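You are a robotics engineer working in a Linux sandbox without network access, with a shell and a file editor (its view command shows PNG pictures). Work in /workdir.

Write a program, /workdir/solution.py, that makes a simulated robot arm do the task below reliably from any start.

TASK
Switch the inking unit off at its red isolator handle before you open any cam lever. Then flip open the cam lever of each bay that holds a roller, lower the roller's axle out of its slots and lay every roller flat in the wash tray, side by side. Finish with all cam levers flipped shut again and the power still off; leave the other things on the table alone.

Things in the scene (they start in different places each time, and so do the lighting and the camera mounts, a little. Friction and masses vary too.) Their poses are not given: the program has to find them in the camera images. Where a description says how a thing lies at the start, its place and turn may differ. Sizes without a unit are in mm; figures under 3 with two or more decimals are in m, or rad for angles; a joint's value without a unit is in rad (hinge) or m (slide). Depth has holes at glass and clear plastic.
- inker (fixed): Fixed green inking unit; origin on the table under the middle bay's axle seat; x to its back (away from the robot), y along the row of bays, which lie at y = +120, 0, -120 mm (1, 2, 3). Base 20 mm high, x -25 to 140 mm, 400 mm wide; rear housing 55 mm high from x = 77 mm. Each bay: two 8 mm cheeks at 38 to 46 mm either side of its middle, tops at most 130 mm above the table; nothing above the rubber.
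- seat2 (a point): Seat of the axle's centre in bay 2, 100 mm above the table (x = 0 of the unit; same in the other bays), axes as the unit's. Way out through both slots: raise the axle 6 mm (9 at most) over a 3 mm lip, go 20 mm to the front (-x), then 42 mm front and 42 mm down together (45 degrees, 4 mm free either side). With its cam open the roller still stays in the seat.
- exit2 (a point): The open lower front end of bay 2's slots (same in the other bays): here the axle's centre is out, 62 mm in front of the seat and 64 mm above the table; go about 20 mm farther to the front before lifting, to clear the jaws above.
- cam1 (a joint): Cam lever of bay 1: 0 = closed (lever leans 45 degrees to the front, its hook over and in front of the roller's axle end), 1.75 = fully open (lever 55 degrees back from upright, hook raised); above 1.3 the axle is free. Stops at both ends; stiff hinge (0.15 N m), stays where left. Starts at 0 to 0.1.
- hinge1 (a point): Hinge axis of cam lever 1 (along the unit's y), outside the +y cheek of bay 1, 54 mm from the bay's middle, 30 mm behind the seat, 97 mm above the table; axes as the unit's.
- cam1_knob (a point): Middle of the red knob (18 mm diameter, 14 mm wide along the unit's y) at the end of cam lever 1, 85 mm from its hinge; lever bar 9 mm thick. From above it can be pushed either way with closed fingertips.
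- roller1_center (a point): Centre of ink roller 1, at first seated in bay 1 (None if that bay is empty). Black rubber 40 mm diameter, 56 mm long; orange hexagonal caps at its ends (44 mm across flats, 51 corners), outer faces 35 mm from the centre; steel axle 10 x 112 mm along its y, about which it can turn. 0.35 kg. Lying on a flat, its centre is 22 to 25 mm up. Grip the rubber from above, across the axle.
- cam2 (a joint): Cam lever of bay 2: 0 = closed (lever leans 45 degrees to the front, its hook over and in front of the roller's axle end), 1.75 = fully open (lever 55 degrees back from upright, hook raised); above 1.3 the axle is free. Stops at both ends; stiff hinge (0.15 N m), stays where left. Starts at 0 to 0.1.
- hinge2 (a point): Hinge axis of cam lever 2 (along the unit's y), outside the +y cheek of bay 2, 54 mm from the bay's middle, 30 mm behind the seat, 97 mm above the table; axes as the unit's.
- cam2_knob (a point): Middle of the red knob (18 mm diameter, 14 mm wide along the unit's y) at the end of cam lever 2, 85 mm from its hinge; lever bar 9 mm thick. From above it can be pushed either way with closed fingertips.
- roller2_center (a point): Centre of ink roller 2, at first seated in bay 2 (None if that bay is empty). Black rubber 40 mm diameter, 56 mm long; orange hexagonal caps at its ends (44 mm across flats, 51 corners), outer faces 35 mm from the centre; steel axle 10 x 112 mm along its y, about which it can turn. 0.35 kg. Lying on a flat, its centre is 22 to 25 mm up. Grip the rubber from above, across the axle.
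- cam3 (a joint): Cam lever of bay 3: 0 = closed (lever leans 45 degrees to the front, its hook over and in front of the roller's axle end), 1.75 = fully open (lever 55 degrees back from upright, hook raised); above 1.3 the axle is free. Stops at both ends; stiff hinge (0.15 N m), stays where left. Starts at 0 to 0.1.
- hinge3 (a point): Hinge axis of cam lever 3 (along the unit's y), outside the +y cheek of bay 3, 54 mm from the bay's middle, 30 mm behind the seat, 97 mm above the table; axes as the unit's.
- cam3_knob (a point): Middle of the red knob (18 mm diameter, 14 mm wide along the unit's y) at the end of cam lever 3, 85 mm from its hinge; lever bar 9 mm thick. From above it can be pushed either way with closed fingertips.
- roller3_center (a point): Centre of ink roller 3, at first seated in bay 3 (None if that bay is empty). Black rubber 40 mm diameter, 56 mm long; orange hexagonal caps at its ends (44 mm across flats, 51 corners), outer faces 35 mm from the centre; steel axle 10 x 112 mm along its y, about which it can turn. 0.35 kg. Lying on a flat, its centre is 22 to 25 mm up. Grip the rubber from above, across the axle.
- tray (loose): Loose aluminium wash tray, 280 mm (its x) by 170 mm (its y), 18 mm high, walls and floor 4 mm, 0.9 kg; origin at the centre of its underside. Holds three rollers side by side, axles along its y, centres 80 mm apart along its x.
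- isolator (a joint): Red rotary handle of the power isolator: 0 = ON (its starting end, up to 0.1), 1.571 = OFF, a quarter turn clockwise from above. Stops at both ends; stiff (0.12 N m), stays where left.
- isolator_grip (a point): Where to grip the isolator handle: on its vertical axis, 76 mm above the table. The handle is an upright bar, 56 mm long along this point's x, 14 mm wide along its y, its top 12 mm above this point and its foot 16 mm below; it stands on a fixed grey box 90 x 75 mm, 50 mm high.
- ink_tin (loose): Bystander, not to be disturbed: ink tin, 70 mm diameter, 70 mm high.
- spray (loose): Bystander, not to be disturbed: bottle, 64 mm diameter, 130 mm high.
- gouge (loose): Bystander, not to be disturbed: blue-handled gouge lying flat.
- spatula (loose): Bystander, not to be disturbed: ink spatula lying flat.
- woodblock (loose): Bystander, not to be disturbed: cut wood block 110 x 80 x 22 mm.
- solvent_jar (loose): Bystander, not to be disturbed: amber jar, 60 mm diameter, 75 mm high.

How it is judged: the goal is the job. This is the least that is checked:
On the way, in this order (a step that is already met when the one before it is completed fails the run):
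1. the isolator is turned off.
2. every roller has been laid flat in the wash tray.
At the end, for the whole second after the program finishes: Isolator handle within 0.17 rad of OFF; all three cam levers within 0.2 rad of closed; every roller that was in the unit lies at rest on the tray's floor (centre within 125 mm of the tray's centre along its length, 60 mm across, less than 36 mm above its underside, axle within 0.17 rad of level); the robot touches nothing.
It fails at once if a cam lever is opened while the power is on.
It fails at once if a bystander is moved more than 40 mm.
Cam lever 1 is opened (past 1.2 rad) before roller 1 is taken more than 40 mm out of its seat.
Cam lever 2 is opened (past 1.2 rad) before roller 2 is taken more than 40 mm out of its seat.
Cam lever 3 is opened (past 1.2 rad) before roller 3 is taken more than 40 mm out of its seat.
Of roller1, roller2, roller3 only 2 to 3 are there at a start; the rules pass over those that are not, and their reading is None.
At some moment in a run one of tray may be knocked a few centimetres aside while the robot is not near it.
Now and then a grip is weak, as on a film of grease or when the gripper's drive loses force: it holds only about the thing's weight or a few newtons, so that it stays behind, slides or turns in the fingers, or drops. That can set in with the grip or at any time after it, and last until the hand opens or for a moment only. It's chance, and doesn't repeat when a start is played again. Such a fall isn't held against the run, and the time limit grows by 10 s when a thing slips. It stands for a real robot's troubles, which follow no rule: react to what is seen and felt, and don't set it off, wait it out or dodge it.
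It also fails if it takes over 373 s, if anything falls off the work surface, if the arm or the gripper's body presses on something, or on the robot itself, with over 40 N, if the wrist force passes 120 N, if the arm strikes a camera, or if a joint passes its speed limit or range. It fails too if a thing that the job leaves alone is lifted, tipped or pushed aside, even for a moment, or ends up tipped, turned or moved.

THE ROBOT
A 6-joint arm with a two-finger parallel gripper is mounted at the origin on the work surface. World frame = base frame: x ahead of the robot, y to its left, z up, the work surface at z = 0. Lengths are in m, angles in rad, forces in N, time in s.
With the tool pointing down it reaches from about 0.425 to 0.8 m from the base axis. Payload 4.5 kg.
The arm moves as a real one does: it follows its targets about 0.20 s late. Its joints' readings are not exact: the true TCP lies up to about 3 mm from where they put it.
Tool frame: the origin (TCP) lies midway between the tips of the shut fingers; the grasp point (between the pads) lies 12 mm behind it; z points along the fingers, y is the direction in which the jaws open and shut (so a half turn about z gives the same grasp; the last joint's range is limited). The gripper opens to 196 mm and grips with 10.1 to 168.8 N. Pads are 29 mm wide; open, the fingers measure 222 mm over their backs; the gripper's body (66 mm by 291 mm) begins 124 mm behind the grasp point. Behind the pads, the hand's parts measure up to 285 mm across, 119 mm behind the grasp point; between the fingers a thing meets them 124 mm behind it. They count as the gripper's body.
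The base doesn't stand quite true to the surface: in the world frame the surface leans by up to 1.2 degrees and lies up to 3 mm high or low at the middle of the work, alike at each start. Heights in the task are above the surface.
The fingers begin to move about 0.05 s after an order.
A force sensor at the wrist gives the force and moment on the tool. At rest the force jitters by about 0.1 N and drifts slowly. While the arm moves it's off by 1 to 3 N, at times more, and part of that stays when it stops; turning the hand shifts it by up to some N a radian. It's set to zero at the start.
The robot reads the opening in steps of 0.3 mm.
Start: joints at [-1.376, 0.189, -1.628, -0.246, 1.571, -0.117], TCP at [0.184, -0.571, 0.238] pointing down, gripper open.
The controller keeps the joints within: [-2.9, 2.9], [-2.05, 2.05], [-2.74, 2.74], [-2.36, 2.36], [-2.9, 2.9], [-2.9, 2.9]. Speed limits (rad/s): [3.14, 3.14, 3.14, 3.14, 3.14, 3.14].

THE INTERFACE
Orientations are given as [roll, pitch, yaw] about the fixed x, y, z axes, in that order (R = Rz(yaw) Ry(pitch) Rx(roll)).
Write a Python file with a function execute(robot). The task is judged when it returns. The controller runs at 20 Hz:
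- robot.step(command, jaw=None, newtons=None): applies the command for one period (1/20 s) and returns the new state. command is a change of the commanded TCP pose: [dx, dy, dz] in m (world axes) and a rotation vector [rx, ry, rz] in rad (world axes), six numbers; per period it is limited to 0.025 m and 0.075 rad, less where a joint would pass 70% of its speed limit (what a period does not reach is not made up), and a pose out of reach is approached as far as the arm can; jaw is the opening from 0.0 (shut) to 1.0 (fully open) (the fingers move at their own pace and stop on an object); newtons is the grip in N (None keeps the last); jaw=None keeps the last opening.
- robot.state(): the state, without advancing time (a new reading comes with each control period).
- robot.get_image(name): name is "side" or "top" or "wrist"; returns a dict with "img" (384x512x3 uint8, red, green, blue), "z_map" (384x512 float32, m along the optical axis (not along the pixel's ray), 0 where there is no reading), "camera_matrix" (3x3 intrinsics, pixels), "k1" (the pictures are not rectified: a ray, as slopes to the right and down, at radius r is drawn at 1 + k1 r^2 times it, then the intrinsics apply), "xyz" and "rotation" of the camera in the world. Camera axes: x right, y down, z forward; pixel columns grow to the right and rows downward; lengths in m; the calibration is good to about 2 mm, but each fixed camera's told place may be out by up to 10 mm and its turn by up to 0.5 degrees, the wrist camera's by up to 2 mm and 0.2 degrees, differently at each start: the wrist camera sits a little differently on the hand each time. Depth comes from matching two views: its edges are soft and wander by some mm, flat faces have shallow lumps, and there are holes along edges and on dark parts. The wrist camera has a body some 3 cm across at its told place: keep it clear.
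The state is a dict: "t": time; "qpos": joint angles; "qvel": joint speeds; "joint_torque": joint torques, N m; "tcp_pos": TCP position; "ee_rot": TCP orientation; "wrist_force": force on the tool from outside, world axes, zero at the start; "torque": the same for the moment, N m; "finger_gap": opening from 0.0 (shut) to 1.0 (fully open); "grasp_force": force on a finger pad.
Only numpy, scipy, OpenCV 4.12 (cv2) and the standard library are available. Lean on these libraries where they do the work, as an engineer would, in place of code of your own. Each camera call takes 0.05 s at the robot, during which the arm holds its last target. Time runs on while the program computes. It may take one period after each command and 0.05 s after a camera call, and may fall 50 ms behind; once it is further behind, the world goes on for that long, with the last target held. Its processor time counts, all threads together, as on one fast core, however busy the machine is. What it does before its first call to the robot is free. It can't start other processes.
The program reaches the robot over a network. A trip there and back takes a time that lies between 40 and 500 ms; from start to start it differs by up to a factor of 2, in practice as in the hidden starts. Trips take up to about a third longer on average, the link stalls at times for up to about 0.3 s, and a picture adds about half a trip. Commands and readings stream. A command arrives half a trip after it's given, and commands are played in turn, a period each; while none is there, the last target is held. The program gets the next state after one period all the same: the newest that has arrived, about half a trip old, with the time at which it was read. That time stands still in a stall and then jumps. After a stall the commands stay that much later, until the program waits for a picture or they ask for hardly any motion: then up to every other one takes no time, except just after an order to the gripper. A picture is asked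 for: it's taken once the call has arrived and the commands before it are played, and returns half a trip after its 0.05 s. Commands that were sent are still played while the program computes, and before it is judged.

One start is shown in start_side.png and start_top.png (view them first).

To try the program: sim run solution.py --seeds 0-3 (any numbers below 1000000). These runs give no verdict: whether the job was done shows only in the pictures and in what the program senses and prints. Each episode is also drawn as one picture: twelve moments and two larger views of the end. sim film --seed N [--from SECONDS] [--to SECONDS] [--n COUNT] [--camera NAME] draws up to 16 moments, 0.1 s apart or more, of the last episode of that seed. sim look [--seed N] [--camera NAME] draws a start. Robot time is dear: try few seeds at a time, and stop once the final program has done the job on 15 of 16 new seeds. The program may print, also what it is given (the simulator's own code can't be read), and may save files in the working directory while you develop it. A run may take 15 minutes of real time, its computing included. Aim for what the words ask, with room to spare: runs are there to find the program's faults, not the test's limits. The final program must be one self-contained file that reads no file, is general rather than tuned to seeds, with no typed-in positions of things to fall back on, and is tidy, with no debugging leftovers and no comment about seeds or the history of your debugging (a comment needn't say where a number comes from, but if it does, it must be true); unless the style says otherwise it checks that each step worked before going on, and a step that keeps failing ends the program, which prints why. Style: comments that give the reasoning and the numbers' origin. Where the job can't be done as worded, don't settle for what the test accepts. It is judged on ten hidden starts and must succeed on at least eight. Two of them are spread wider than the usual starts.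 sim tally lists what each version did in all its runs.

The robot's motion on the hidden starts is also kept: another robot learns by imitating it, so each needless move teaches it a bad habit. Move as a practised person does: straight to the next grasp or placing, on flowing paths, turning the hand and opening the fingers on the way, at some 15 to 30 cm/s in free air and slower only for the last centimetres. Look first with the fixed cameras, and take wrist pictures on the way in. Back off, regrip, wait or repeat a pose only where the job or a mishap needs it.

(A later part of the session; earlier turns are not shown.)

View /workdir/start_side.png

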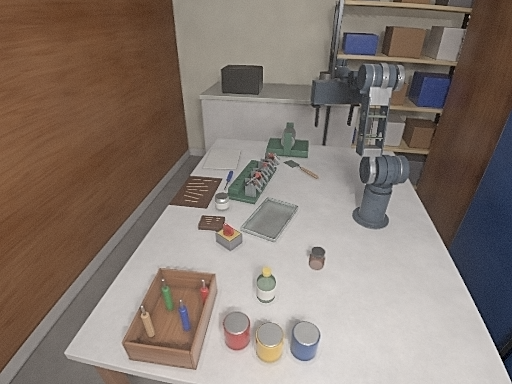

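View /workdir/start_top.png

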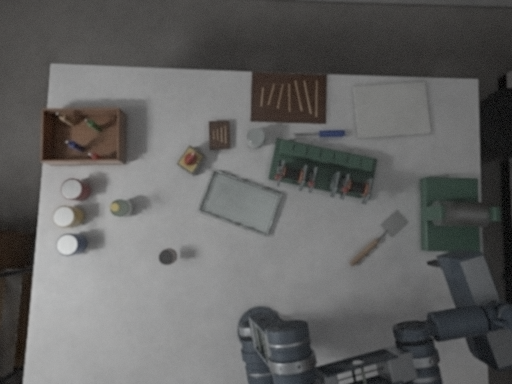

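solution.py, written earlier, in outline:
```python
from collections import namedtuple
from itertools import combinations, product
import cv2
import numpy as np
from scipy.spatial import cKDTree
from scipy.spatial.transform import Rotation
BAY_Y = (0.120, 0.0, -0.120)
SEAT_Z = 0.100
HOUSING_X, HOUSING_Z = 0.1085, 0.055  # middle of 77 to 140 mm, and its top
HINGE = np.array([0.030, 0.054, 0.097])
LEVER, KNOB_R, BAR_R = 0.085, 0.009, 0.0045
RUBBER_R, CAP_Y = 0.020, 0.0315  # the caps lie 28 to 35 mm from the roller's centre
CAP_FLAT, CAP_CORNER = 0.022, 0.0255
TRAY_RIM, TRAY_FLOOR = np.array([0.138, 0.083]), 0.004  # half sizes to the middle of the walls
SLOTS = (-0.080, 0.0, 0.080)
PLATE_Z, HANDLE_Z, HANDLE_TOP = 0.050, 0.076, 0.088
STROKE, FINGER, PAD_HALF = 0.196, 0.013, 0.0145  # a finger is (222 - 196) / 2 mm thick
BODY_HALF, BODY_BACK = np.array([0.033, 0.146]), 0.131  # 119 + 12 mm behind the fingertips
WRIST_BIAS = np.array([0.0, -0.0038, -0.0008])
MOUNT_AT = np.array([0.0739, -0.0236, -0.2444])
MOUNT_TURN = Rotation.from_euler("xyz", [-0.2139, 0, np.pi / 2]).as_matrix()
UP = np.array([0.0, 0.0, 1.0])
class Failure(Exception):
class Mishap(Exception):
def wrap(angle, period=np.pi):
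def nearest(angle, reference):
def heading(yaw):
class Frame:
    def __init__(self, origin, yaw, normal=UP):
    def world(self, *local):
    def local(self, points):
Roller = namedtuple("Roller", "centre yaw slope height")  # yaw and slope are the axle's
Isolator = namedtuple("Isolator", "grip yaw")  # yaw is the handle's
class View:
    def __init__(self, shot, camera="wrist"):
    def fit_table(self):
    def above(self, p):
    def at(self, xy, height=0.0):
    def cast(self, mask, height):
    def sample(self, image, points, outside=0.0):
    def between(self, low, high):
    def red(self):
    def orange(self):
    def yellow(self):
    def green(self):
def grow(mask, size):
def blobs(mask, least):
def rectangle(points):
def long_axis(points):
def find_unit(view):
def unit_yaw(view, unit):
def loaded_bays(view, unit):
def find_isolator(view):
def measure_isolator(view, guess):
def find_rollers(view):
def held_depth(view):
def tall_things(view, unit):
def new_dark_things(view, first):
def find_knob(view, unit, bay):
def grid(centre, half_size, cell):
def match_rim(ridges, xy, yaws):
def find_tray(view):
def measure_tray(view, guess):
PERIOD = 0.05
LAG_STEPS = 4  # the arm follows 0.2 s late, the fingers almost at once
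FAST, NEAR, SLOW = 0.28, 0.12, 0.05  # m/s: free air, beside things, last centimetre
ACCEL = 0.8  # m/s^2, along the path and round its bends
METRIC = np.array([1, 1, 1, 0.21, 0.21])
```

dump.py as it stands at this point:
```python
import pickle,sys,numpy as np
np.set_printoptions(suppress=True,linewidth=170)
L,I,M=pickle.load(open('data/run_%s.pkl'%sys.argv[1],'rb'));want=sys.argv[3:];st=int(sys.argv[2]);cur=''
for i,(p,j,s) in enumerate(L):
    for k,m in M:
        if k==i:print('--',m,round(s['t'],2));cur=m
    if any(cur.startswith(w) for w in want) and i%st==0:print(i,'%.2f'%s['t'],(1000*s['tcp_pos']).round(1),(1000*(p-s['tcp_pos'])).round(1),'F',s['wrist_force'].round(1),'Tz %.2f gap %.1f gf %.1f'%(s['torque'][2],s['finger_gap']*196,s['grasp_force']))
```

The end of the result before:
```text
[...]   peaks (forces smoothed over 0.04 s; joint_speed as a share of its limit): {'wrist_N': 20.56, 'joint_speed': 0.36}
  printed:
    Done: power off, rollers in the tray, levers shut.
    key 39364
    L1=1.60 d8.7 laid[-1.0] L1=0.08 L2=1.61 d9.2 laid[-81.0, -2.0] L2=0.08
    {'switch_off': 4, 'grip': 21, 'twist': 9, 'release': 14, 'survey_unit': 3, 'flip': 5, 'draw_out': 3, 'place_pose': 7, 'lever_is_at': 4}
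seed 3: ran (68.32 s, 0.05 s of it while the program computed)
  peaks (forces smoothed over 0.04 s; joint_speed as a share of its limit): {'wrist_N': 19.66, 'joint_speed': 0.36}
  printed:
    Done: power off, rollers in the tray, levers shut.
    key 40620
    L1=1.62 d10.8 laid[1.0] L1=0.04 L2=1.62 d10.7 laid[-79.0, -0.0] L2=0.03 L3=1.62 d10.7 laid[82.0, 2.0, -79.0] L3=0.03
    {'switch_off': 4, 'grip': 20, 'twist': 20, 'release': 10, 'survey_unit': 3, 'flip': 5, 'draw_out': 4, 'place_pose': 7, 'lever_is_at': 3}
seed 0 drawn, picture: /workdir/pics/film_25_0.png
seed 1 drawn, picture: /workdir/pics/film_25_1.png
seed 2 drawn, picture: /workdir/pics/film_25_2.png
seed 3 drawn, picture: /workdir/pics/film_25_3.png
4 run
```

```bash
cd /workdir; python dump.py 37859 1 grip draw_out release| sed -n '25,135p' | cut -c1-110; echo; python dump.py 40082 1 grip release | sed -n '150,260p' | cut -c1-110
```

View /workdir/pics/film_25_1.png

```text
168 8.96 [422.7 499.9  73. ] [ 0.3  0.4 24.2] F [ 0.3  0.7 -0. ] Tz 0.01 gap 36.4 gf 0.0
169 9.02 [422.6 499.7  73.3] [-0.4  1.4 34. ] F [ 0.4  0.5 -1.5] Tz 0.02 gap 39.1 gf 0.0
170 9.07 [422.5 499.5  74.8] [-2.6  3.4 42.3] F [ 0.5  0.7 -1.7] Tz 0.02 gap 39.6 gf 0.0
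171 9.12 [422.6 499.6  77.8] [-6.3  6.5 48.4] F [ 0.2  0.7 -1.3] Tz 0.01 gap 39.9 gf 0.0
172 9.16 [422.7 499.6  81.6] [-11.2  10.5  52.9] F [ 0.3  0.9 -1.3] Tz 0.02 gap 39.9 gf 0.0
173 9.21 [422.8 499.8  87.5] [-15.7  14.   53.3] F [ 1.4  0.4 -0.2] Tz 0.01 gap 39.9 gf 0.0
174 9.26 [422.6 500.3  94.7] [-18.9  16.3  51.1] F [ 1.8  0.4 -0.6] Tz 0.01 gap 39.9 gf 0.0
175 9.30 [421.9 501.2 101.4] [-20.6  17.5  48. ] F [ 2.2  0.8 -0.4] Tz 0.01 gap 39.9 gf 0.0
176 9.37 [419.5 503.7 112.6] [-19.7  16.2  38.9] F [ 1.1 -0.9  0.3] Tz 0.01 gap 39.9 gf 0.0
177 9.42 [416.8 506.3 120.9] [-17.4  14.   31.4] F [ 0.4  1.2 -0. ] Tz 0.01 gap 39.9 gf 0.0
-- survey_unit 9.71
-- flip 12.22
-- lever_is_at 14.97
-- draw_out 14.97
273 14.97 [561.2  98.1 143.5] [ 0.1 -0.5 -0.8] F [ 0.1 -0.6  3. ] Tz -0.02 gap 0.6 gf 1.0
274 15.03 [561.4  98.2 143.2] [-1.  -2.8  1.2] F [ 0.4 -1.   3. ] Tz -0.02 gap 0.6 gf 1.0
275 15.07 [561.5  98.2 143.1] [-2.5 -6.7  4.2] F [ 0.3 -0.6  3.2] Tz -0.02 gap 0.6 gf 1.0
276 15.12 [561.6  98.2 142.9] [ -4.5 -12.    8.3] F [ 0.2 -0.8  3. ] Tz -0.01 gap 0.6 gf 1.0
277 15.17 [561.6  98.2 142.9] [ -7.  -18.9  13.4] F [-0.  -0.6  3.2] Tz -0.01 gap 0.6 gf 1.0
278 15.22 [561.6  97.9 143. ] [-10.1 -25.4  17.9] F [0.  1.1 1.2] Tz 0.00 gap 0.6 gf 0.7
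279 15.27 [560.9  96.8 143.6] [-13.8 -30.1  20.2] F [-0.1  1.7 -0.8] Tz -0.00 gap 0.6 gf 0.0
280 15.32 [559.7  93.9 145.4] [-18.  -32.3  19.7] F [ 0.3  1.  -2.1] Tz -0.00 gap 0.6 gf 0.0
281 15.37 [558.6  90.9 147.6] [-23.8 -33.8  17.4] F [ 0.7 -0.2 -0.9] Tz -0.01 gap 0.6 gf 0.0
282 15.43 [556.8  85.6 151.6] [-30.6 -32.8  11.9] F [ 0.4 -0.6  1.1] Tz 0.00 gap 0.6 gf 0.0
283 15.47 [555.   81.4 154.6] [-37.5 -32.7   7.1] F [ 0.  -0.2  0.1] Tz 0.00 gap 0.6 gf 0.0
284 15.52 [552.1  76.  158.1] [-41.4 -30.5   1.4] F [0.5 0.9 1.3] Tz -0.01 gap 0.6 gf 0.0
285 15.57 [548.3  70.7 160.8] [-42.4 -27.6  -4.9] F [ 0.3 -0.1  0.7] Tz 0.00 gap 0.6 gf 0.0
286 15.62 [542.3  64.8 162.7] [-39.8 -23.2 -11.6] F [-0.3 -0.3  0.8] Tz -0.00 gap 0.6 gf 0.0
287 15.67 [537.   60.8 163.1] [-36.5 -20.2 -18.3] F [-0.4  0.  -0.2] Tz 0.00 gap 0.9 gf 0.0
288 15.72 [529.9  56.3 162.6] [-30.  -16.  -25.6] F [-0.7 -0.1 -0.1] Tz -0.00 gap 6.7 gf 0.0
289 15.78 [522.3  51.8 161.2] [-22.3 -11.5 -32.2] F [-0.6 -0.3 -0.9] Tz -0.00 gap 17.4 gf 0.0
290 15.82 [517.4  49.  159.5] [-17.4  -8.7 -38.4] F [-1.3 -0.9 -0.1] Tz -0.01 gap 26.3 gf 0.0
291 15.87 [512.4  46.3 156.4] [-12.5  -6.  -42.7] F [-1.9 -1.4  1.4] Tz -0.00 gap 37.0 gf 0.0
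292 15.92 [508.5  44.3 152.1] [ -8.6  -4.  -43.9] F [-0.6 -0.7  1. ] Tz -0.00 gap 48.0 gf 0.0
293 15.97 [505.7  42.8 147. ] [ -5.7  -2.5 -42.8] F [-1.6 -1.2  1.8] Tz -0.01 gap 55.8 gf 0.0
294 16.02 [503.7  41.7 140.1] [ -3.8  -1.4 -39.8] F [-1.3 -0.2  0.8] Tz -0.00 gap 58.7 gf 0.0
295 16.07 [502.6  41.1 133.4] [ -2.6  -0.8 -37.1] F [-1.6 -1.5 -1.2] Tz 0.00 gap 59.6 gf 0.0
296 16.12 [501.7  40.7 126.6] [ -1.7  -0.4 -34.3] F [-1.3 -1.  -1.4] Tz 0.00 gap 59.9 gf 0.0
297 16.18 [501.   40.4 120.3] [ -1.1  -0.1 -31. ] F [-1.6  1.1 -0.2] Tz -0.01 gap 59.9 gf 0.0
298 16.22 [500.7  40.3 115.6] [ -0.7  -0.  -27.3] F [-1.6 -0.4 -1.1] Tz -0.00 gap 59.9 gf 0.0
-- grip 16.26
299 16.26 [500.4  40.2 111.3] [ -0.5   0.1 -23. ] F [-0.   0.4 -0.2] Tz -0.01 gap 59.9 gf 0.0
300 16.32 [500.3  40.1 105.8] [ -0.3   0.2 -17.5] F [0.4 0.4 0. ] Tz -0.01 gap 59.9 gf 0.0
301 16.36 [500.2  40.1 102.2] [ -0.2   0.2 -13.8] F [-0.6  0.2 -0.5] Tz -0.01 gap 59.9 gf 0.0
302 16.42 [500.   40.1  97.8] [-0.1  0.2 -9.5] F [-0.7 -0.  -1. ] Tz -0.00 gap 59.9 gf 0.0
303 16.47 [499.9  40.1  94.9] [-0.   0.2 -6.6] F [-0.4  0.  -1.6] Tz -0.01 gap 59.9 gf 0.0
304 16.52 [499.9  40.1  92.9] [-0.   0.2 -4.6] F [-0.8 -0.3 -0.8] Tz 0.00 gap 59.9 gf 0.0
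305 16.57 [500.   40.1  91.5] [-0.   0.2 -3.2] F [-0.6 -0.1 -0.6] Tz -0.01 gap 59.9 gf 0.0
306 16.62 [500.   40.1  90.6] [-0.1  0.2 -2.3] F [ 0.  -0.1 -0.2] Tz -0.00 gap 59.6 gf 0.0
307 16.68 [500.1  40.1  90. ] [-0.1  0.2 -1.7] F [-0.4 -0.2 -0. ] Tz -0.01 gap 52.6 gf 0.0
308 16.73 [499.6  40.   89.3] [ 0.3  0.3 -1. ] F [-34.4  -0.4  14.2] Tz -0.11 gap 43.1 gf 21.6
309 16.77 [497.8  39.7  87.7] [2.2 0.6 0.6] F [-28.1  -0.9  21.5] Tz -0.18 gap 39.3 gf 35.0
310 16.82 [497.8  39.7  87.7] [2.2 0.6 0.6] F [-27.4  -1.3  20.4] Tz -0.18 gap 39.3 gf 35.0
311 16.87 [497.8  39.7  87.7] [-0.  0.  0.] F [-27.6  -1.4  20.7] Tz -0.18 gap 39.3 gf 35.0
312 16.92 [497.8  39.7  87.7] [-0.   0.   0.9] F [-27.9  -1.3  21.1] Tz -0.18 gap 39.3 gf 35.0
313 16.97 [497.8  39.7  87.7] [-0.  0.  3.] F [-28.1  -1.4  21.2] Tz -0.18 gap 39.3 gf 35.0
314 17.02 [497.8  39.7  87.7] [ 0. -0.  0.] F [-27.8  -1.3  21.7] Tz -0.18 gap 39.3 gf 35.0
-- release 17.07
315 17.07 [497.8  39.7  87.7] [0. 0. 0.] F [-26.2  -0.7  24.4] Tz -0.16 gap 39.3 gf 35.0
316 17.12 [497.7  39.6  87.8] [ 0.1  0.  -0. ] F [-14.3   0.7  11.9] Tz -0.17 gap 39.1 gf 35.0
317 17.18 [497.6  39.6  88. ] [0.2 0.  1. ] F [-6.3  0.5  0.7] Tz -0.12 gap 39.1 gf 35.0
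318 17.22 [497.5  39.6  88. ] [0.3 0.1 3.6] F [-2.4  0.3  0.6] Tz -0.06 gap 39.3 gf 2.4
319 17.27 [497.8  39.5  88.2] [0.  0.2 8.1] F [-0.1 -0.4 -0.1] Tz 0.00 gap 45.1 gf 0.0
320 17.32 [498.   39.4  88.3] [-0.2  0.3 14.6] F [-0.2 -0.3  0. ] Tz -0.00 gap 51.5 gf 0.0
321 17.37 [497.9  39.4  88.3] [-0.1  0.3 23.1] F [-0.4 -0.4 -1.2] Tz -0.00 gap 52.9 gf 0.0
322 17.43 [497.8  39.4  88.9] [ 0.   0.2 33. ] F [-0.3 -0.4 -1.1] Tz -0.00 gap 53.8 gf 0.0
323 17.48 [497.3  39.5  90.1] [ 0.5  0.2 44.1] F [-0.  -0.3 -1.6] Tz -0.00 gap 53.8 gf 0.0
324 17.52 [497.1  39.5  92.3] [ 0.7  0.2 55.3] F [ 0.1  0.2 -2. ] Tz 0.00 gap 54.1 gf 0.0
325 17.57 [497.2  39.5  97.2] [ 0.6  0.2 62.1] F [-0.6 -0.1 -1.8] Tz -0.00 gap 54.1 gf 0.0
326 17.62 [497.3  39.5 102.1] [ 0.5  0.2 67.1] F [-0.9  0.2 -2.1] Tz -0.01 gap 54.1 gf 0.0
327 17.67 [497.5  39.5 109.4] [ 0.3  0.6 67.8] F [-0.6 -0.7 -1.6] Tz 0.00 gap 54.1 gf 0.0
328 17.73 [497.8  39.4 120. ] [-0.2  2.6 63.1] F [ 0.4  2.1 -1.5] Tz 0.00 gap 54.1 gf 0.0
329 17.77 [498.1  39.4 128.6] [-0.8  5.8 58.8] F [-1.3 -0.2 -0.5] Tz -0.00 gap 54.1 gf 0.0
330 17.82 [498.5  39.4 139.3] [-1.7 10.5 51. ] F [ 0.1  0.2 -1.3] Tz -0.00 gap 54.1 gf 0.0
331 17.87 [498.8  39.4 149.8] [-2.6 17.  42.1] F [1.4 0.  1.6] Tz 0.00 gap 54.1 gf 0.0
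332 17.93 [499.   39.6 160.9] [-3.4 24.8 31.3] F [ 0.6 -0.1  1.2] Tz 0.01 gap 54.1 gf 0.0
333 17.97 [498.9  40.3 167.8] [-4.  30.7 24.5] F [ 0.7 -0.6  1.3] Tz -0.00 gap 54.1 gf 0.0
334 18.02 [498.6  42.  174.8] [-4.1 33.7 17.7] F [-0.2 -0.9  1.5] Tz -0.00 gap 54.1 gf 0.0
335 18.07 [498.2  45.5 181.1] [-3.9 33.  11.4] F [ 0.9 -0.4  2.2] Tz -0.01 gap 54.1 gf 0.0
336 18.12 [497.6  49.9 185. ] [-3.5 29.6  7.5] F [-0.  -1.1  1.6] Tz -0.00 gap 54.1 gf 0.0
-- find_stray 18.42
-- find_stray 18.42
-- fetch 18.42
-- draw_out 18.42
337 18.42 [494.5  75.3 191.9] [-0.2  3.3  0.6] F [-0.2  0.2  0.2] Tz -0.00 gap 54.1 gf 0.0
338 18.48 [494.3  77.  192.2] [ 0.4 -1.3  0.2] F [-0.4  0.2  0.5] Tz -0.00 gap 54.1 gf 0.0
339 18.52 [494.2  77.9 192.4] [ 1.2 -7.1 -0. ] F [-0.6  0.2  0.4] Tz -0.01 gap 54.1 gf 0.0
340 18.57 [494.2  78.4 192.5] [  2.2 -14.4  -0.3] F [-0.4  0.2  0.1] Tz -0.01 gap 55.5 gf 0.0
341 18.62 [494.2  78.5 192.6] [  3.4 -22.5  -0.8] F [-0.1  0.  -0.1] Tz -0.01 gap 58.1 gf 0.0
342 18.68 [494.3  78.1 192.6] [  4.3 -28.4  -2.6] F [-0.3  0.5 -0.1] Tz -0.00 gap 59.6 gf 0.0
343 18.72 [494.5  76.9 192.7] [  4.7 -31.6  -5.8] F [-0.5  0.7  0.2] Tz -0.00 gap 59.9 gf 0.0
344 18.77 [495.   73.4 192.6] [  4.6 -31.2 -10.3] F [-1.3  2.1  0.7] Tz -0.00 gap 59.9 gf 0.0
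345 18.82 [495.7  68.9 192.6] [  4.2 -28.4 -16.7] F [-0.4  0.8  0.2] Tz -0.00 gap 59.9 gf 0.0
346 18.87 [496.5  64.5 192.8] [  3.4 -24.2 -24.6] F [-0.6  0.1  2. ] Tz -0.00 gap 59.9 gf 0.0
347 18.92 [497.9  59.1 192.4] [  2.1 -18.8 -32.2] F [-0.2 -0.7  1.4] Tz -0.00 gap 59.9 gf 0.0
348 18.97 [498.8  54.1 190.6] [  1.1 -13.8 -38.3] F [-0.4 -0.4  1.3] Tz -0.00 gap 59.9 gf 0.0
349 19.02 [499.4  49.9 187.4] [  0.5  -9.6 -43. ] F [-0.5 -1.   1.7] Tz -0.00 gap 59.9 gf 0.0
350 19.07 [499.8  46.6 182.8] [  0.1  -6.3 -46.4] F [-0.8 -1.6  0.5] Tz -0.01 gap 59.9 gf 0.0
351 19.12 [500.1  44.3 177.2] [ -0.2  -4.  -48.6] F [-0.6 -1.7  0. ] Tz -0.01 gap 59.9 gf 0.0
352 19.17 [500.3  42.8 170.8] [ -0.4  -2.5 -50.1] F [-1.1 -2.1  0.7] Tz -0.00 gap 59.9 gf 0.0
353 19.23 [500.5  41.6 162.6] [ -0.6  -1.3 -49.2] F [ 0.2 -0.9  0.9] Tz -0.00 gap 59.9 gf 0.0
354 19.27 [500.6  41.  155.3] [ -0.7  -0.7 -47.2] F [ 1.  -0.5  0.5] Tz -0.01 gap 59.9 gf 0.0
355 19.32 [500.6  40.7 149. ] [ -0.7  -0.4 -44.9] F [ 0.4 -1.4  0.2] Tz -0.01 gap 59.9 gf 0.0
356 19.38 [500.7  40.4 140. ] [ -0.8  -0.1 -39.9] F [-0.3 -1.2  0.3] Tz -0.00 gap 59.9 gf 0.0
357 19.43 [500.7  40.2 132.4] [ -0.7   0.1 -36.2] F [ 0.9 -0.4  0.1] Tz -0.01 gap 59.9 gf 0.0
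358 19.47 [500.6  40.2 126.4] [ -0.7   0.1 -34.1] F [-0.8 -0.5 -0.6] Tz -0.00 gap 59.9 gf 0.0
359 19.52 [500.4  40.1 119.8] [ -0.5   0.2 -30.5] F [-0.5  0.4 -0.7] Tz -0.00 gap 59.9 gf 0.0
360 19.57 [500.3  40.1 114.1] [ -0.4   0.2 -25.8] F [-0.2 -0.4 -1. ] Tz 0.00 gap 59.9 gf 0.0
-- grip 19.62
361 19.62 [500.3  40.  109. ] [ -0.4   0.3 -20.7] F [-1.2 -0.1 -0. ] Tz -0.01 gap 59.9 gf 0.0
362 19.67 [500.3  40.  104.4] [ -0.4   0.3 -16.1] F [-1.6 -0.6  0. ] Tz -0.00 gap 59.9 gf 0.0

743 39.34 [ 467.5 -426.9   83.1] [ 0.7 -0.8  5.8] F [ 0.8  0.1 -3.3] Tz 0.01 gap 39.1 gf 35.0
744 39.40 [ 467.1 -426.5   83.8] [ 1.1 -1.2  5.1] F [ 0.6 -0.3 -3.8] Tz 0.01 gap 39.1 gf 35.0
745 39.45 [ 467.2 -426.6   85. ] [ 0.9 -1.1  3.9] F [ 0.3 -0.4 -2.9] Tz -0.00 gap 39.1 gf 35.0
746 39.49 [ 467.5 -426.9   86.1] [ 0.7 -0.8  2.9] F [ 0.6 -0.5 -3.3] Tz 0.00 gap 39.1 gf 35.0
747 39.54 [ 467.7 -427.2   87. ] [ 0.4 -0.5  1.9] F [ 0.9 -0.6 -3.4] Tz 0.01 gap 39.1 gf 35.0
-- place_pose 39.6
-- lay 45.31
-- place_pose 45.31
-- release 46.81
886 46.81 [526.5 190.4  15.8] [-0.5 -0.1  0.1] F [-5.  -2.3  5.3] Tz 0.06 gap 39.1 gf 35.0
887 46.86 [526.6 190.4  15.8] [-0.6 -0.1  0.1] F [-5.2 -2.4  6.8] Tz 0.05 gap 39.1 gf 35.0
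888 46.90 [526.6 190.4  15.8] [-0.6 -0.1  1.1] F [-5.1 -2.5  6.3] Tz 0.05 gap 39.1 gf 35.0
889 46.96 [526.4 190.3  15.6] [-0.5 -0.1  3.9] F [-2.4 -1.5  0.3] Tz 0.03 gap 42.8 gf 0.0
890 47.00 [526.1 190.2  15.4] [-0.1  0.   8.9] F [-2.9 -1.7 -0.1] Tz 0.02 gap 48.9 gf 0.0
891 47.06 [525.5 190.1  15.1] [ 0.4  0.2 15.7] F [-2.9 -1.9 -0.4] Tz 0.03 gap 52.4 gf 0.0
892 47.11 [525.2 190.   15.3] [ 0.8  0.3 23.9] F [-3.3 -1.9 -0.6] Tz 0.03 gap 53.5 gf 0.0
893 47.16 [525.  190.   16.5] [ 0.9  0.3 33. ] F [-2.8 -2.1 -0.9] Tz 0.02 gap 53.8 gf 0.0
894 47.21 [525.1 190.   18.9] [ 0.7  0.2 42.7] F [-2.1 -1.8 -2.6] Tz 0.03 gap 53.8 gf 0.0
895 47.26 [525.2 190.   22.6] [-0.7 -0.2 52.4] F [-2.3 -1.5 -2. ] Tz 0.03 gap 54.1 gf 0.0
896 47.31 [525.4 190.   27.9] [-3.5 -1.2 60.3] F [-1.1 -1.4 -1.6] Tz 0.03 gap 54.1 gf 0.0
897 47.36 [525.5 190.1  34.6] [-7.6 -2.7 66.4] F [-1.7 -1.3 -1.8] Tz 0.03 gap 54.1 gf 0.0
898 47.41 [525.6 190.1  43. ] [-11.7  -4.1  70.9] F [-1.7 -0.5 -0.8] Tz 0.03 gap 54.1 gf 0.0
899 47.46 [525.4 189.9  53. ] [-15.6  -5.5  73.7] F [-2.6 -1.2 -0.2] Tz 0.03 gap 54.1 gf 0.0
900 47.51 [524.6 189.6  64.1] [-18.8  -6.6  75.4] F [-1.9 -3.  -0.9] Tz 0.03 gap 54.1 gf 0.0
901 47.56 [523. 189.  76.] [-21.3  -7.4  76.3] F [-1.6 -2.1 -1.4] Tz 0.03 gap 54.1 gf 0.0
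902 47.61 [520.6 188.1  88.3] [-22.6  -7.8  75.5] F [-3.9 -2.  -1.2] Tz 0.03 gap 54.1 gf 0.0
903 47.66 [517.7 187.1 100.8] [-22.8  -7.9  72.7] F [-2.5 -2.1 -2.1] Tz 0.03 gap 54.1 gf 0.0
904 47.71 [514.4 185.9 113.4] [-22.   -7.6  68. ] F [-2.7 -1.1 -1.1] Tz 0.03 gap 54.1 gf 0.0
905 47.76 [510.9 184.6 126. ] [-20.4  -7.   61.6] F [-2.3 -0.6 -0. ] Tz 0.03 gap 54.1 gf 0.0
906 47.81 [507.4 183.3 138.4] [-18.3  -6.3  53.7] F [-1.9 -2.4  0.7] Tz 0.03 gap 54.1 gf 0.0
907 47.86 [504.  182.1 149.9] [-15.6  -5.3  44.5] F [-1.4 -1.3  0.2] Tz 0.03 gap 54.1 gf 0.0
908 47.91 [500.7 180.9 160.4] [-12.8  -4.3  35.2] F [-1.1 -0.4 -0.2] Tz 0.03 gap 54.1 gf 0.0
-- find_stray 48.17
-- find_stray 48.17
-- flip 48.17
-- lever_is_at 53.78
```

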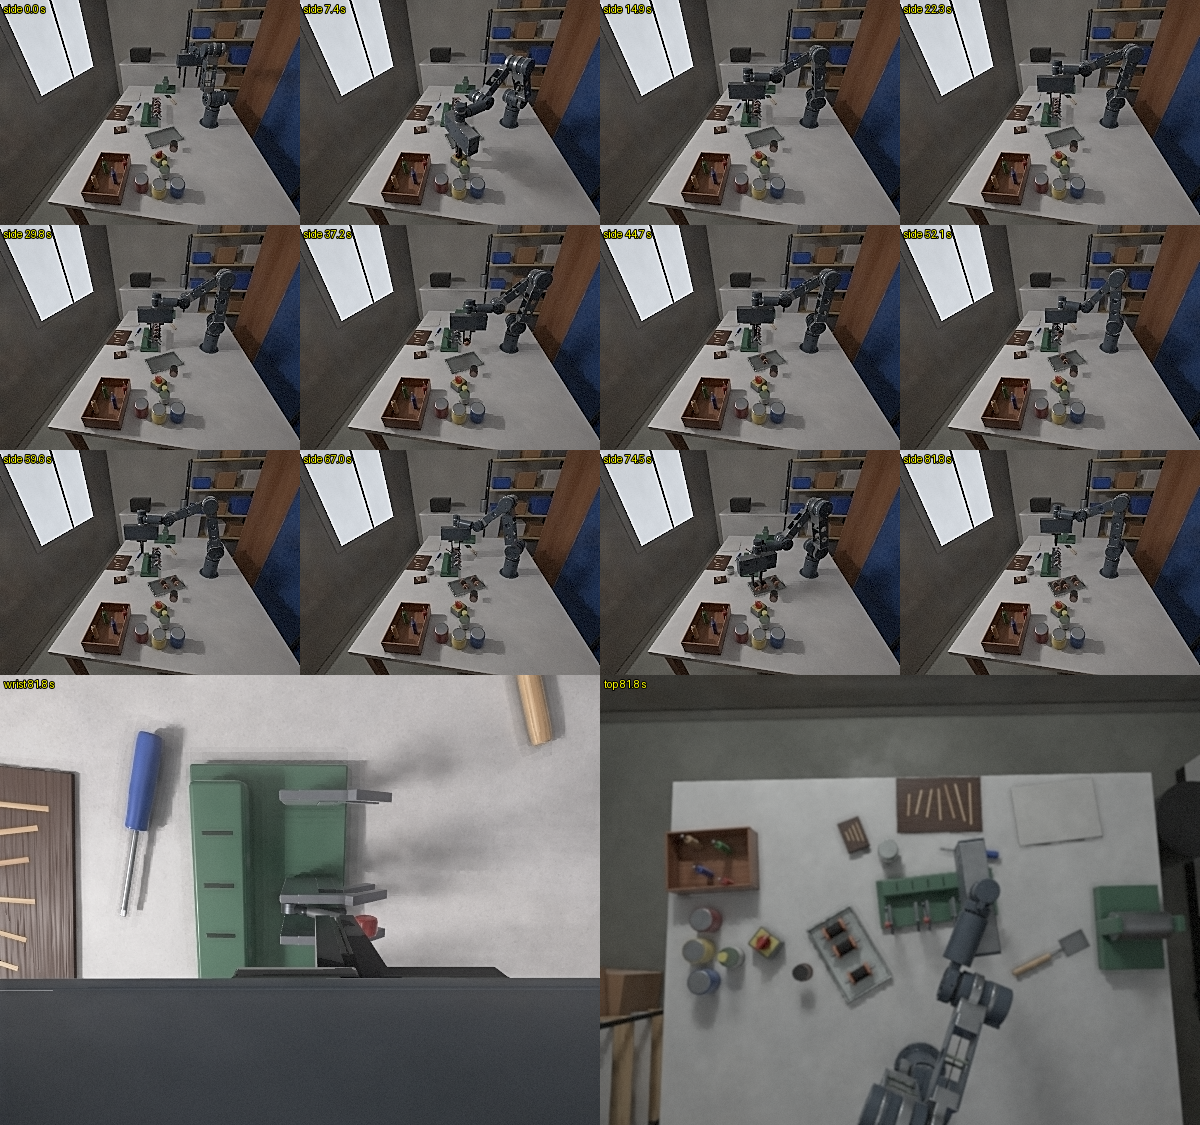

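```bash
cd /workdir; cat > an.py <<'E'
from solution import *
import pickle,sys
np.set_printoptions(suppress=True,precision=1,linewidth=170)
for k in sys.argv[1:]:
    L,I,M=pickle.load(open('data/run_%s.pkl'%k,'rb'))
    u=find_unit(View(I[0][2],'top'));s=[i for i,m in M if m=='survey_unit'][0];im=[x for x in I if x[0]>s][0];v=View(im[2]);u=Frame(u.origin,unit_yaw(v,u),v.normal)
    print(k)
    for i,n,sh in I:
        if i>s and n=='wrist':
            v=View(sh);R=[r for r in find_rollers(v) if r.height>.08 and r.height<.11]
            if R:print('  pic',i,'cam',u.local(v.eye)*1000,[(u.local(r.centre)*1000,round(r.height*1000,1)) for r in R],round(unit_yaw(v,u)-u.yaw,4))
    for i,m in M:
        if m=='grip' and i>s:
            j=next(j for j in range(i,len(L)) if L[j][2]['grasp_force']>10)+2
            print('  felt',i,(u.local(L[j][2]['tcp_pos']+[0,0,.012]))*1000,'cmd',u.local(L[i][0]+[0,0,.012])*1000,L[j][2]['wrist_force']@u.R)
E
python an.py 40082 37859 39364 40620 | sed 's/array//g;s/np.float64//g'; python dump.py 40082 1 grip release draw_out| awk '$1>690 && $1<745'| cut -c1-110;  python - <<'E'
import pickle
L,I,M=pickle.load(open('/workdir/data/run_37859.pkl','rb'));print([(i,m) for i,m in M if m in('lay','release')])
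E
```

```text
40082
  pic 242 cam [-37.3   0.1 431.9] [(([ 1.6, -5.6, 90.4]), (99.5))] 0.0003
  pic 291 cam [ 89.  -27.7 381.8] [(([ 3.5, -3.6, 90.1]), (99.3))] -0.0003
  pic 668 cam [  90.9 -145.7  381.6] [(([   4.3, -123.5,   90.2]), (99.1))] 0.0016
  felt 317 [ 4.8 -5.2 91.8] cmd [ 4.7 -4.6 90.8] [-3.   1.3  5.8]
  felt 695 [   5.6 -125.1   92.2] cmd [   5.5 -124.5   91.2] [0.2 0.5 3. ]
  felt 725 [   5.7 -125.    92.1] cmd [   5.5 -124.5   91.2] [0.2 0.9 2.9]
37859
  pic 223 cam [-29.2 119.3 439.9] [(([ 11. ,  99.9, 100.8]), (99.5))] 0.0002
  pic 273 cam [ 98.6  78.  392.6] [(([ 12.9, 100.8, 100. ]), (98.7))] -0.0061
  pic 337 cam [ 31.5  51.1 436.4] [(([ 10.9, -17.6, 100.8]), (99.4)), (([ 15.3, 100.5, 100.5]), (99.0))] -0.0019
  pic 401 cam [ 31.5  51.  436.3] [(([ 11.2, -17.5, 100.6]), (99.2)), (([ 14.6, 100.4, 100.6]), (99.2))] -0.0032
  pic 465 cam [ 31.6  51.  436.3] [(([ 11.1, -17.7, 100.7]), (99.3)), (([ 14.5, 100.2, 100.7]), (99.2))] -0.0014
  pic 529 cam [ 31.6  51.  436.3] [(([ 10.8, -17.6, 100.7]), (99.3)), (([ 14.1,  99.8, 100.6]), (99.1))] -0.0025
  pic 593 cam [ 31.6  51.  436.3] [(([ 11.1, -17.6, 100.7]), (99.3)), (([ 13.3,  99.5, 100.8]), (99.4))] -0.0027
  pic 892 cam [100.5 -40.9 392.6] [(([ 13.4, -19. , 100.2]), (98.5))] -0.0147
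  pic 1215 cam [ 100.9 -160.8  393. ] [(([  14. , -139. ,  100.2]), (98.2))] 0.0
  felt 299 [ 11.8  99.2 100.7] cmd [ 14.   99.6 101.3] [-27.6   1.5  20.1]
  felt 361 [ 11.8  99.2 100.5] cmd [ 14.   99.6 101.3] [-27.3   2.   19.5]
  felt 425 [ 11.8  99.1 100.5] cmd [ 14.   99.6 101.3] [-27.7   1.8  19.8]
  felt 489 [ 11.8  99.1 100.5] cmd [ 14.   99.6 101.3] [-27.    2.   19.4]
  felt 553 [ 11.8  99.1 100.6] cmd [ 14.   99.6 101.3] [-27.    1.9  19.6]
  felt 617 [ 11.8  99.2 101.3] cmd [ 13.1  99.6 101.3] [-25.1   2.   21.7]
  felt 919 [ 12.4 -21.1 101.5] cmd [ 14.5 -20.3 101.8] [-24.1   3.9  18.2]
  felt 1242 [  13.  -141.4  102.1] cmd [  15.1 -140.2  102. ] [-19.6   4.2  13.9]
39364
  pic 218 cam [-34.2 118.6 430.3] [(([ -9.2, 118.3,  88.8]), (99.1))] -0.001
  pic 268 cam [ 77.8  96.2 380.6] [(([ -6.2, 120.4,  88. ]), (97.7))] 0.0051
  pic 594 cam [ 81.5 -21.8 380.4] [(([-3.8,  0.4, 88.2]), (98.3))] 0.0029
  felt 294 [ -5.2 118.9  91.2] cmd [ -4.8 119.4  90.4] [-14.2   1.1  13.6]
  felt 620 [-2.7 -1.3 90.8] cmd [-2.3 -0.6 89.9] [-12.    2.3  11.3]
40620
  pic 253 cam [-24.1 116.6 440.3] [(([  2.7, 129.4,  95.6]), (100.1))] -0.0002
  pic 303 cam [ 90.8 108.1 387.2] [(([  4. , 130.7,  95.1]), (99.4))] 0.0008
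  pic 625 cam [ 91.9 -10.5 387. ] [(([ 5.5, 10.9, 95.4]), (99.3))] 0.0046
  pic 954 cam [  93.5 -130.3  387.1] [(([   6.9, -109. ,   95.5]), (99.2))] 0.0001
  felt 329 [  5.  128.5  96.8] cmd [  4.8 129.2  95.7] [-1.3  0.9  4.6]
  felt 651 [ 6.4  8.7 97.2] cmd [ 6.3  9.4 96.2] [-1.1  1.2  4.1]
  felt 980 [   7.8 -111.1   97.4] cmd [   7.8 -110.5   96.4] [-0.8  1.3  3.3]
691 36.75 [ 469.6 -427.8  122.2] [ -1.5   0.6 -32.7] F [ 0.1 -0.  -0.8] Tz 0.00 gap 59.9 gf 0.0
692 36.80 [ 469.  -427.8  115.9] [ -0.9   0.6 -30.2] F [ 0.8 -0.4 -0.9] Tz -0.00 gap 59.9 gf 0.0
693 36.85 [ 468.6 -427.7  110.2] [ -0.5   0.6 -27.3] F [ 0.1 -0.9 -0.1] Tz 0.01 gap 59.9 gf 0.0
694 36.90 [ 468.3 -427.7  105.2] [ -0.2   0.6 -23.3] F [ 1.2 -0.4 -0.4] Tz -0.00 gap 59.9 gf 0.0
695 36.95 [ 468.3 -427.8  100.6] [ -0.2   0.6 -18.6] F [1.5 0.2 0.1] Tz -0.00 gap 59.9 gf 0.0
696 37.00 [ 468.3 -427.8   96.2] [ -0.1   0.6 -14.2] F [ 2.1 -0.7  0.4] Tz 0.01 gap 59.9 gf 0.0
697 37.05 [ 468.2 -427.7   92.1] [ -0.    0.5 -10.2] F [ 1.6 -1.5 -0.5] Tz -0.00 gap 59.9 gf 0.0
698 37.09 [ 468.1 -427.5   89.4] [ 0.   0.4 -7.4] F [ 1.5 -1.  -0.6] Tz 0.00 gap 59.9 gf 0.0
699 37.15 [ 468.  -427.5   86.6] [ 0.1  0.3 -4.7] F [ 0.5 -0.4 -0.4] Tz 0.00 gap 59.9 gf 0.0
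700 37.19 [ 468.  -427.5   85.3] [ 0.1  0.3 -3.4] F [ 1.3 -0.8 -0.4] Tz 0.00 gap 59.9 gf 0.0
701 37.25 [ 468.  -427.5   84.2] [ 0.1  0.4 -2.3] F [ 1.  -0.8 -0. ] Tz -0.01 gap 59.9 gf 0.0
702 37.30 [ 468.1 -427.6   83.7] [ 0.1  0.4 -1.7] F [ 1.1 -0.8 -0.2] Tz -0.00 gap 56.4 gf 0.0
703 37.35 [ 468.1 -427.6   83.3] [ 0.   0.4 -1.3] F [ 1.  -0.5  0.2] Tz -0.00 gap 48.0 gf 0.0
704 37.40 [ 468.  -427.6   83. ] [ 0.1  0.5 -1. ] F [2.7 0.5 0.5] Tz -0.00 gap 39.3 gf 35.3
705 37.45 [ 468.1 -427.7   83. ] [ 0.1  0.5 -1. ] F [0.2 0.5 2.1] Tz 0.00 gap 39.1 gf 35.0
706 37.50 [ 468.1 -427.8   83. ] [ 0.   0.6 -1. ] F [0.4 0.4 3. ] Tz -0.00 gap 39.1 gf 35.0
707 37.55 [ 468.1 -427.8   83. ] [-0.  0.  0.] F [0.2 0.6 3.5] Tz 0.01 gap 39.1 gf 35.0
708 37.60 [ 468.1 -427.8   82.8] [-0.   0.   1.1] F [ 1.3 -0.5  0.8] Tz -0.00 gap 39.6 gf 11.4
709 37.65 [ 468.1 -427.7   82.7] [ 0.  -0.   3.3] F [ 2.  -0.9  1. ] Tz -0.00 gap 39.6 gf 8.9
710 37.70 [ 468.1 -427.7   82.6] [ 0.  -0.   5.4] F [ 1.9 -0.8  0.7] Tz 0.00 gap 39.6 gf 8.6
711 37.74 [ 468.1 -427.7   82.6] [ 0.  -0.1  6.3] F [ 2.1 -1.   1.1] Tz -0.00 gap 39.6 gf 8.6
712 37.80 [ 467.9 -427.5   82.5] [ 0.2 -0.3  6.5] F [ 2.  -1.   0.4] Tz 0.00 gap 39.6 gf 8.6
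713 37.85 [ 467.6 -427.1   82.6] [ 0.5 -0.6  6.3] F [ 1.2 -0.7 -1.1] Tz -0.01 gap 39.6 gf 8.6
714 37.90 [ 467.4 -427.    83.6] [ 0.7 -0.8  5.4] F [ 1.  -0.8 -0.3] Tz -0.00 gap 39.6 gf 8.6
715 37.95 [ 467.5 -427.1   84.9] [ 0.6 -0.7  4.1] F [ 1.  -0.3 -0.1] Tz 0.01 gap 39.6 gf 8.6
716 38.00 [ 467.7 -427.3   86.2] [ 0.4 -0.5  2.8] F [ 0.7  0.1 -0.7] Tz -0.00 gap 39.6 gf 8.6
717 38.05 [ 467.8 -427.5   87.1] [ 0.3 -0.3  1.8] F [ 0.2 -0.4 -0.7] Tz -0.00 gap 39.6 gf 8.6
718 38.10 [ 467.9 -427.6   87.8] [ 0.2 -0.2  1.2] F [ 0.6 -0.4  0. ] Tz 0.00 gap 39.6 gf 8.6
719 38.14 [ 468.  -427.6   88.2] [ 0.1 -0.1  0.8] F [ 0.1 -0.1 -0.6] Tz 0.01 gap 39.6 gf 8.6
720 38.20 [ 468.  -427.7   88.6] [ 0.1 -0.  -0.5] F [ 0.5 -0.5 -0.3] Tz 0.00 gap 39.6 gf 8.6
721 38.25 [ 468.1 -427.8   88.9] [-0.   0.2 -2.4] F [ 0.7 -0.7  0.1] Tz -0.00 gap 43.1 gf 0.0
722 38.30 [ 468.2 -427.9   89.2] [-0.1  0.5 -4.7] F [ 1.3 -0.4 -0. ] Tz 0.00 gap 46.3 gf 0.0
723 38.35 [ 468.3 -427.9   89.3] [-0.1  0.7 -6.4] F [ 1.2 -0.4  0.3] Tz 0.00 gap 47.4 gf 0.0
724 38.40 [ 468.3 -427.9   89.3] [-0.1  0.8 -7.3] F [ 1.1 -0.6  0.3] Tz 0.01 gap 47.7 gf 0.0
725 38.45 [ 468.4 -428.1   89.3] [-0.3  0.9 -7.4] F [ 1.2 -0.2  0.6] Tz -0.00 gap 48.0 gf 0.0
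726 38.50 [ 468.6 -428.4   89. ] [-0.5  1.2 -7.1] F [ 1.2 -0.7  1. ] Tz -0.00 gap 48.0 gf 0.0
727 38.55 [ 468.6 -428.4   87.9] [-0.5  1.2 -5.9] F [ 0.7 -0.5  0.7] Tz -0.00 gap 48.0 gf 0.0
728 38.60 [ 468.4 -428.1   86.4] [-0.3  0.9 -4.4] F [ 0.7 -0.4 -0.7] Tz 0.00 gap 48.0 gf 0.0
729 38.65 [ 468.2 -427.9   85. ] [-0.1  0.7 -3.1] F [ 0.9 -0.3 -0.7] Tz 0.01 gap 48.0 gf 0.0
730 38.69 [ 468.1 -427.7   84.3] [-0.   0.6 -2.3] F [ 1.3 -0.4 -0.7] Tz 0.00 gap 48.0 gf 0.0
731 38.75 [ 468.1 -427.6   83.5] [ 0.   0.5 -1.6] F [ 1.2 -0.1 -0.3] Tz 0.00 gap 48.0 gf 0.0
732 38.80 [ 468.1 -427.6   83.2] [ 0.1  0.4 -1.2] F [ 1.3 -0.4  0. ] Tz -0.00 gap 45.4 gf 0.0
733 38.85 [ 468.1 -427.6   82.9] [ 0.1  0.4 -1. ] F [ 0.4 -0.   1.8] Tz 0.00 gap 39.3 gf 35.2
734 38.90 [ 468.1 -427.7   82.9] [-0.   0.5 -1. ] F [0.3 0.4 2.7] Tz 0.02 gap 39.1 gf 35.0
735 38.94 [ 468.1 -427.7   82.9] [-0.   0.6 -1. ] F [0.4 0.8 2.9] Tz 0.00 gap 39.1 gf 35.0
736 39.00 [ 468.2 -427.7   82.9] [-0.  0.  0.] F [-0.2  0.7  3.8] Tz 0.01 gap 39.1 gf 35.0
737 39.05 [ 468.2 -427.8   82.9] [-0.1  0.1  0.9] F [-0.   1.   4.6] Tz 0.01 gap 39.1 gf 35.0
738 39.10 [ 468.2 -427.8   82.9] [-0.1  0.1  3. ] F [-0.3  1.   5.1] Tz 0.01 gap 39.1 gf 35.0
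739 39.15 [ 468.2 -427.8   82.9] [-0.1  0.1  5.1] F [-0.5  0.9  5. ] Tz 0.00 gap 39.1 gf 35.0
740 39.20 [ 468.2 -427.8   82.9] [-0.1  0.1  6. ] F [-0.4  0.7  5. ] Tz -0.00 gap 39.1 gf 35.0
741 39.25 [ 468.2 -427.7   82.9] [-0.  0.  6.] F [ 1.5 -1.3  3.8] Tz -0.00 gap 39.1 gf 35.0
742 39.30 [ 467.9 -427.5   83. ] [ 0.2 -0.2  5.9] F [ 1.8 -1.3 -0.2] Tz 0.00 gap 39.1 gf 35.0
743 39.34 [ 467.5 -426.9   83.1] [ 0.7 -0.8  5.8] F [ 0.8  0.1 -3.3] Tz 0.01 gap 39.1 gf 35.0
744 39.40 [ 467.1 -426.5   83.8] [ 1.1 -1.2  5.1] F [ 0.6 -0.3 -3.8] Tz 0.01 gap 39.1 gf 35.0
[(162, 'release'), (315, 'release'), (379, 'release'), (443, 'release'), (507, 'release'), (571, 'release'), (703, 'lay'), (730, 'release'), (1010, 'lay'), (1045, 'release'), (1347, 'lay'), (1377, 'release')]
```

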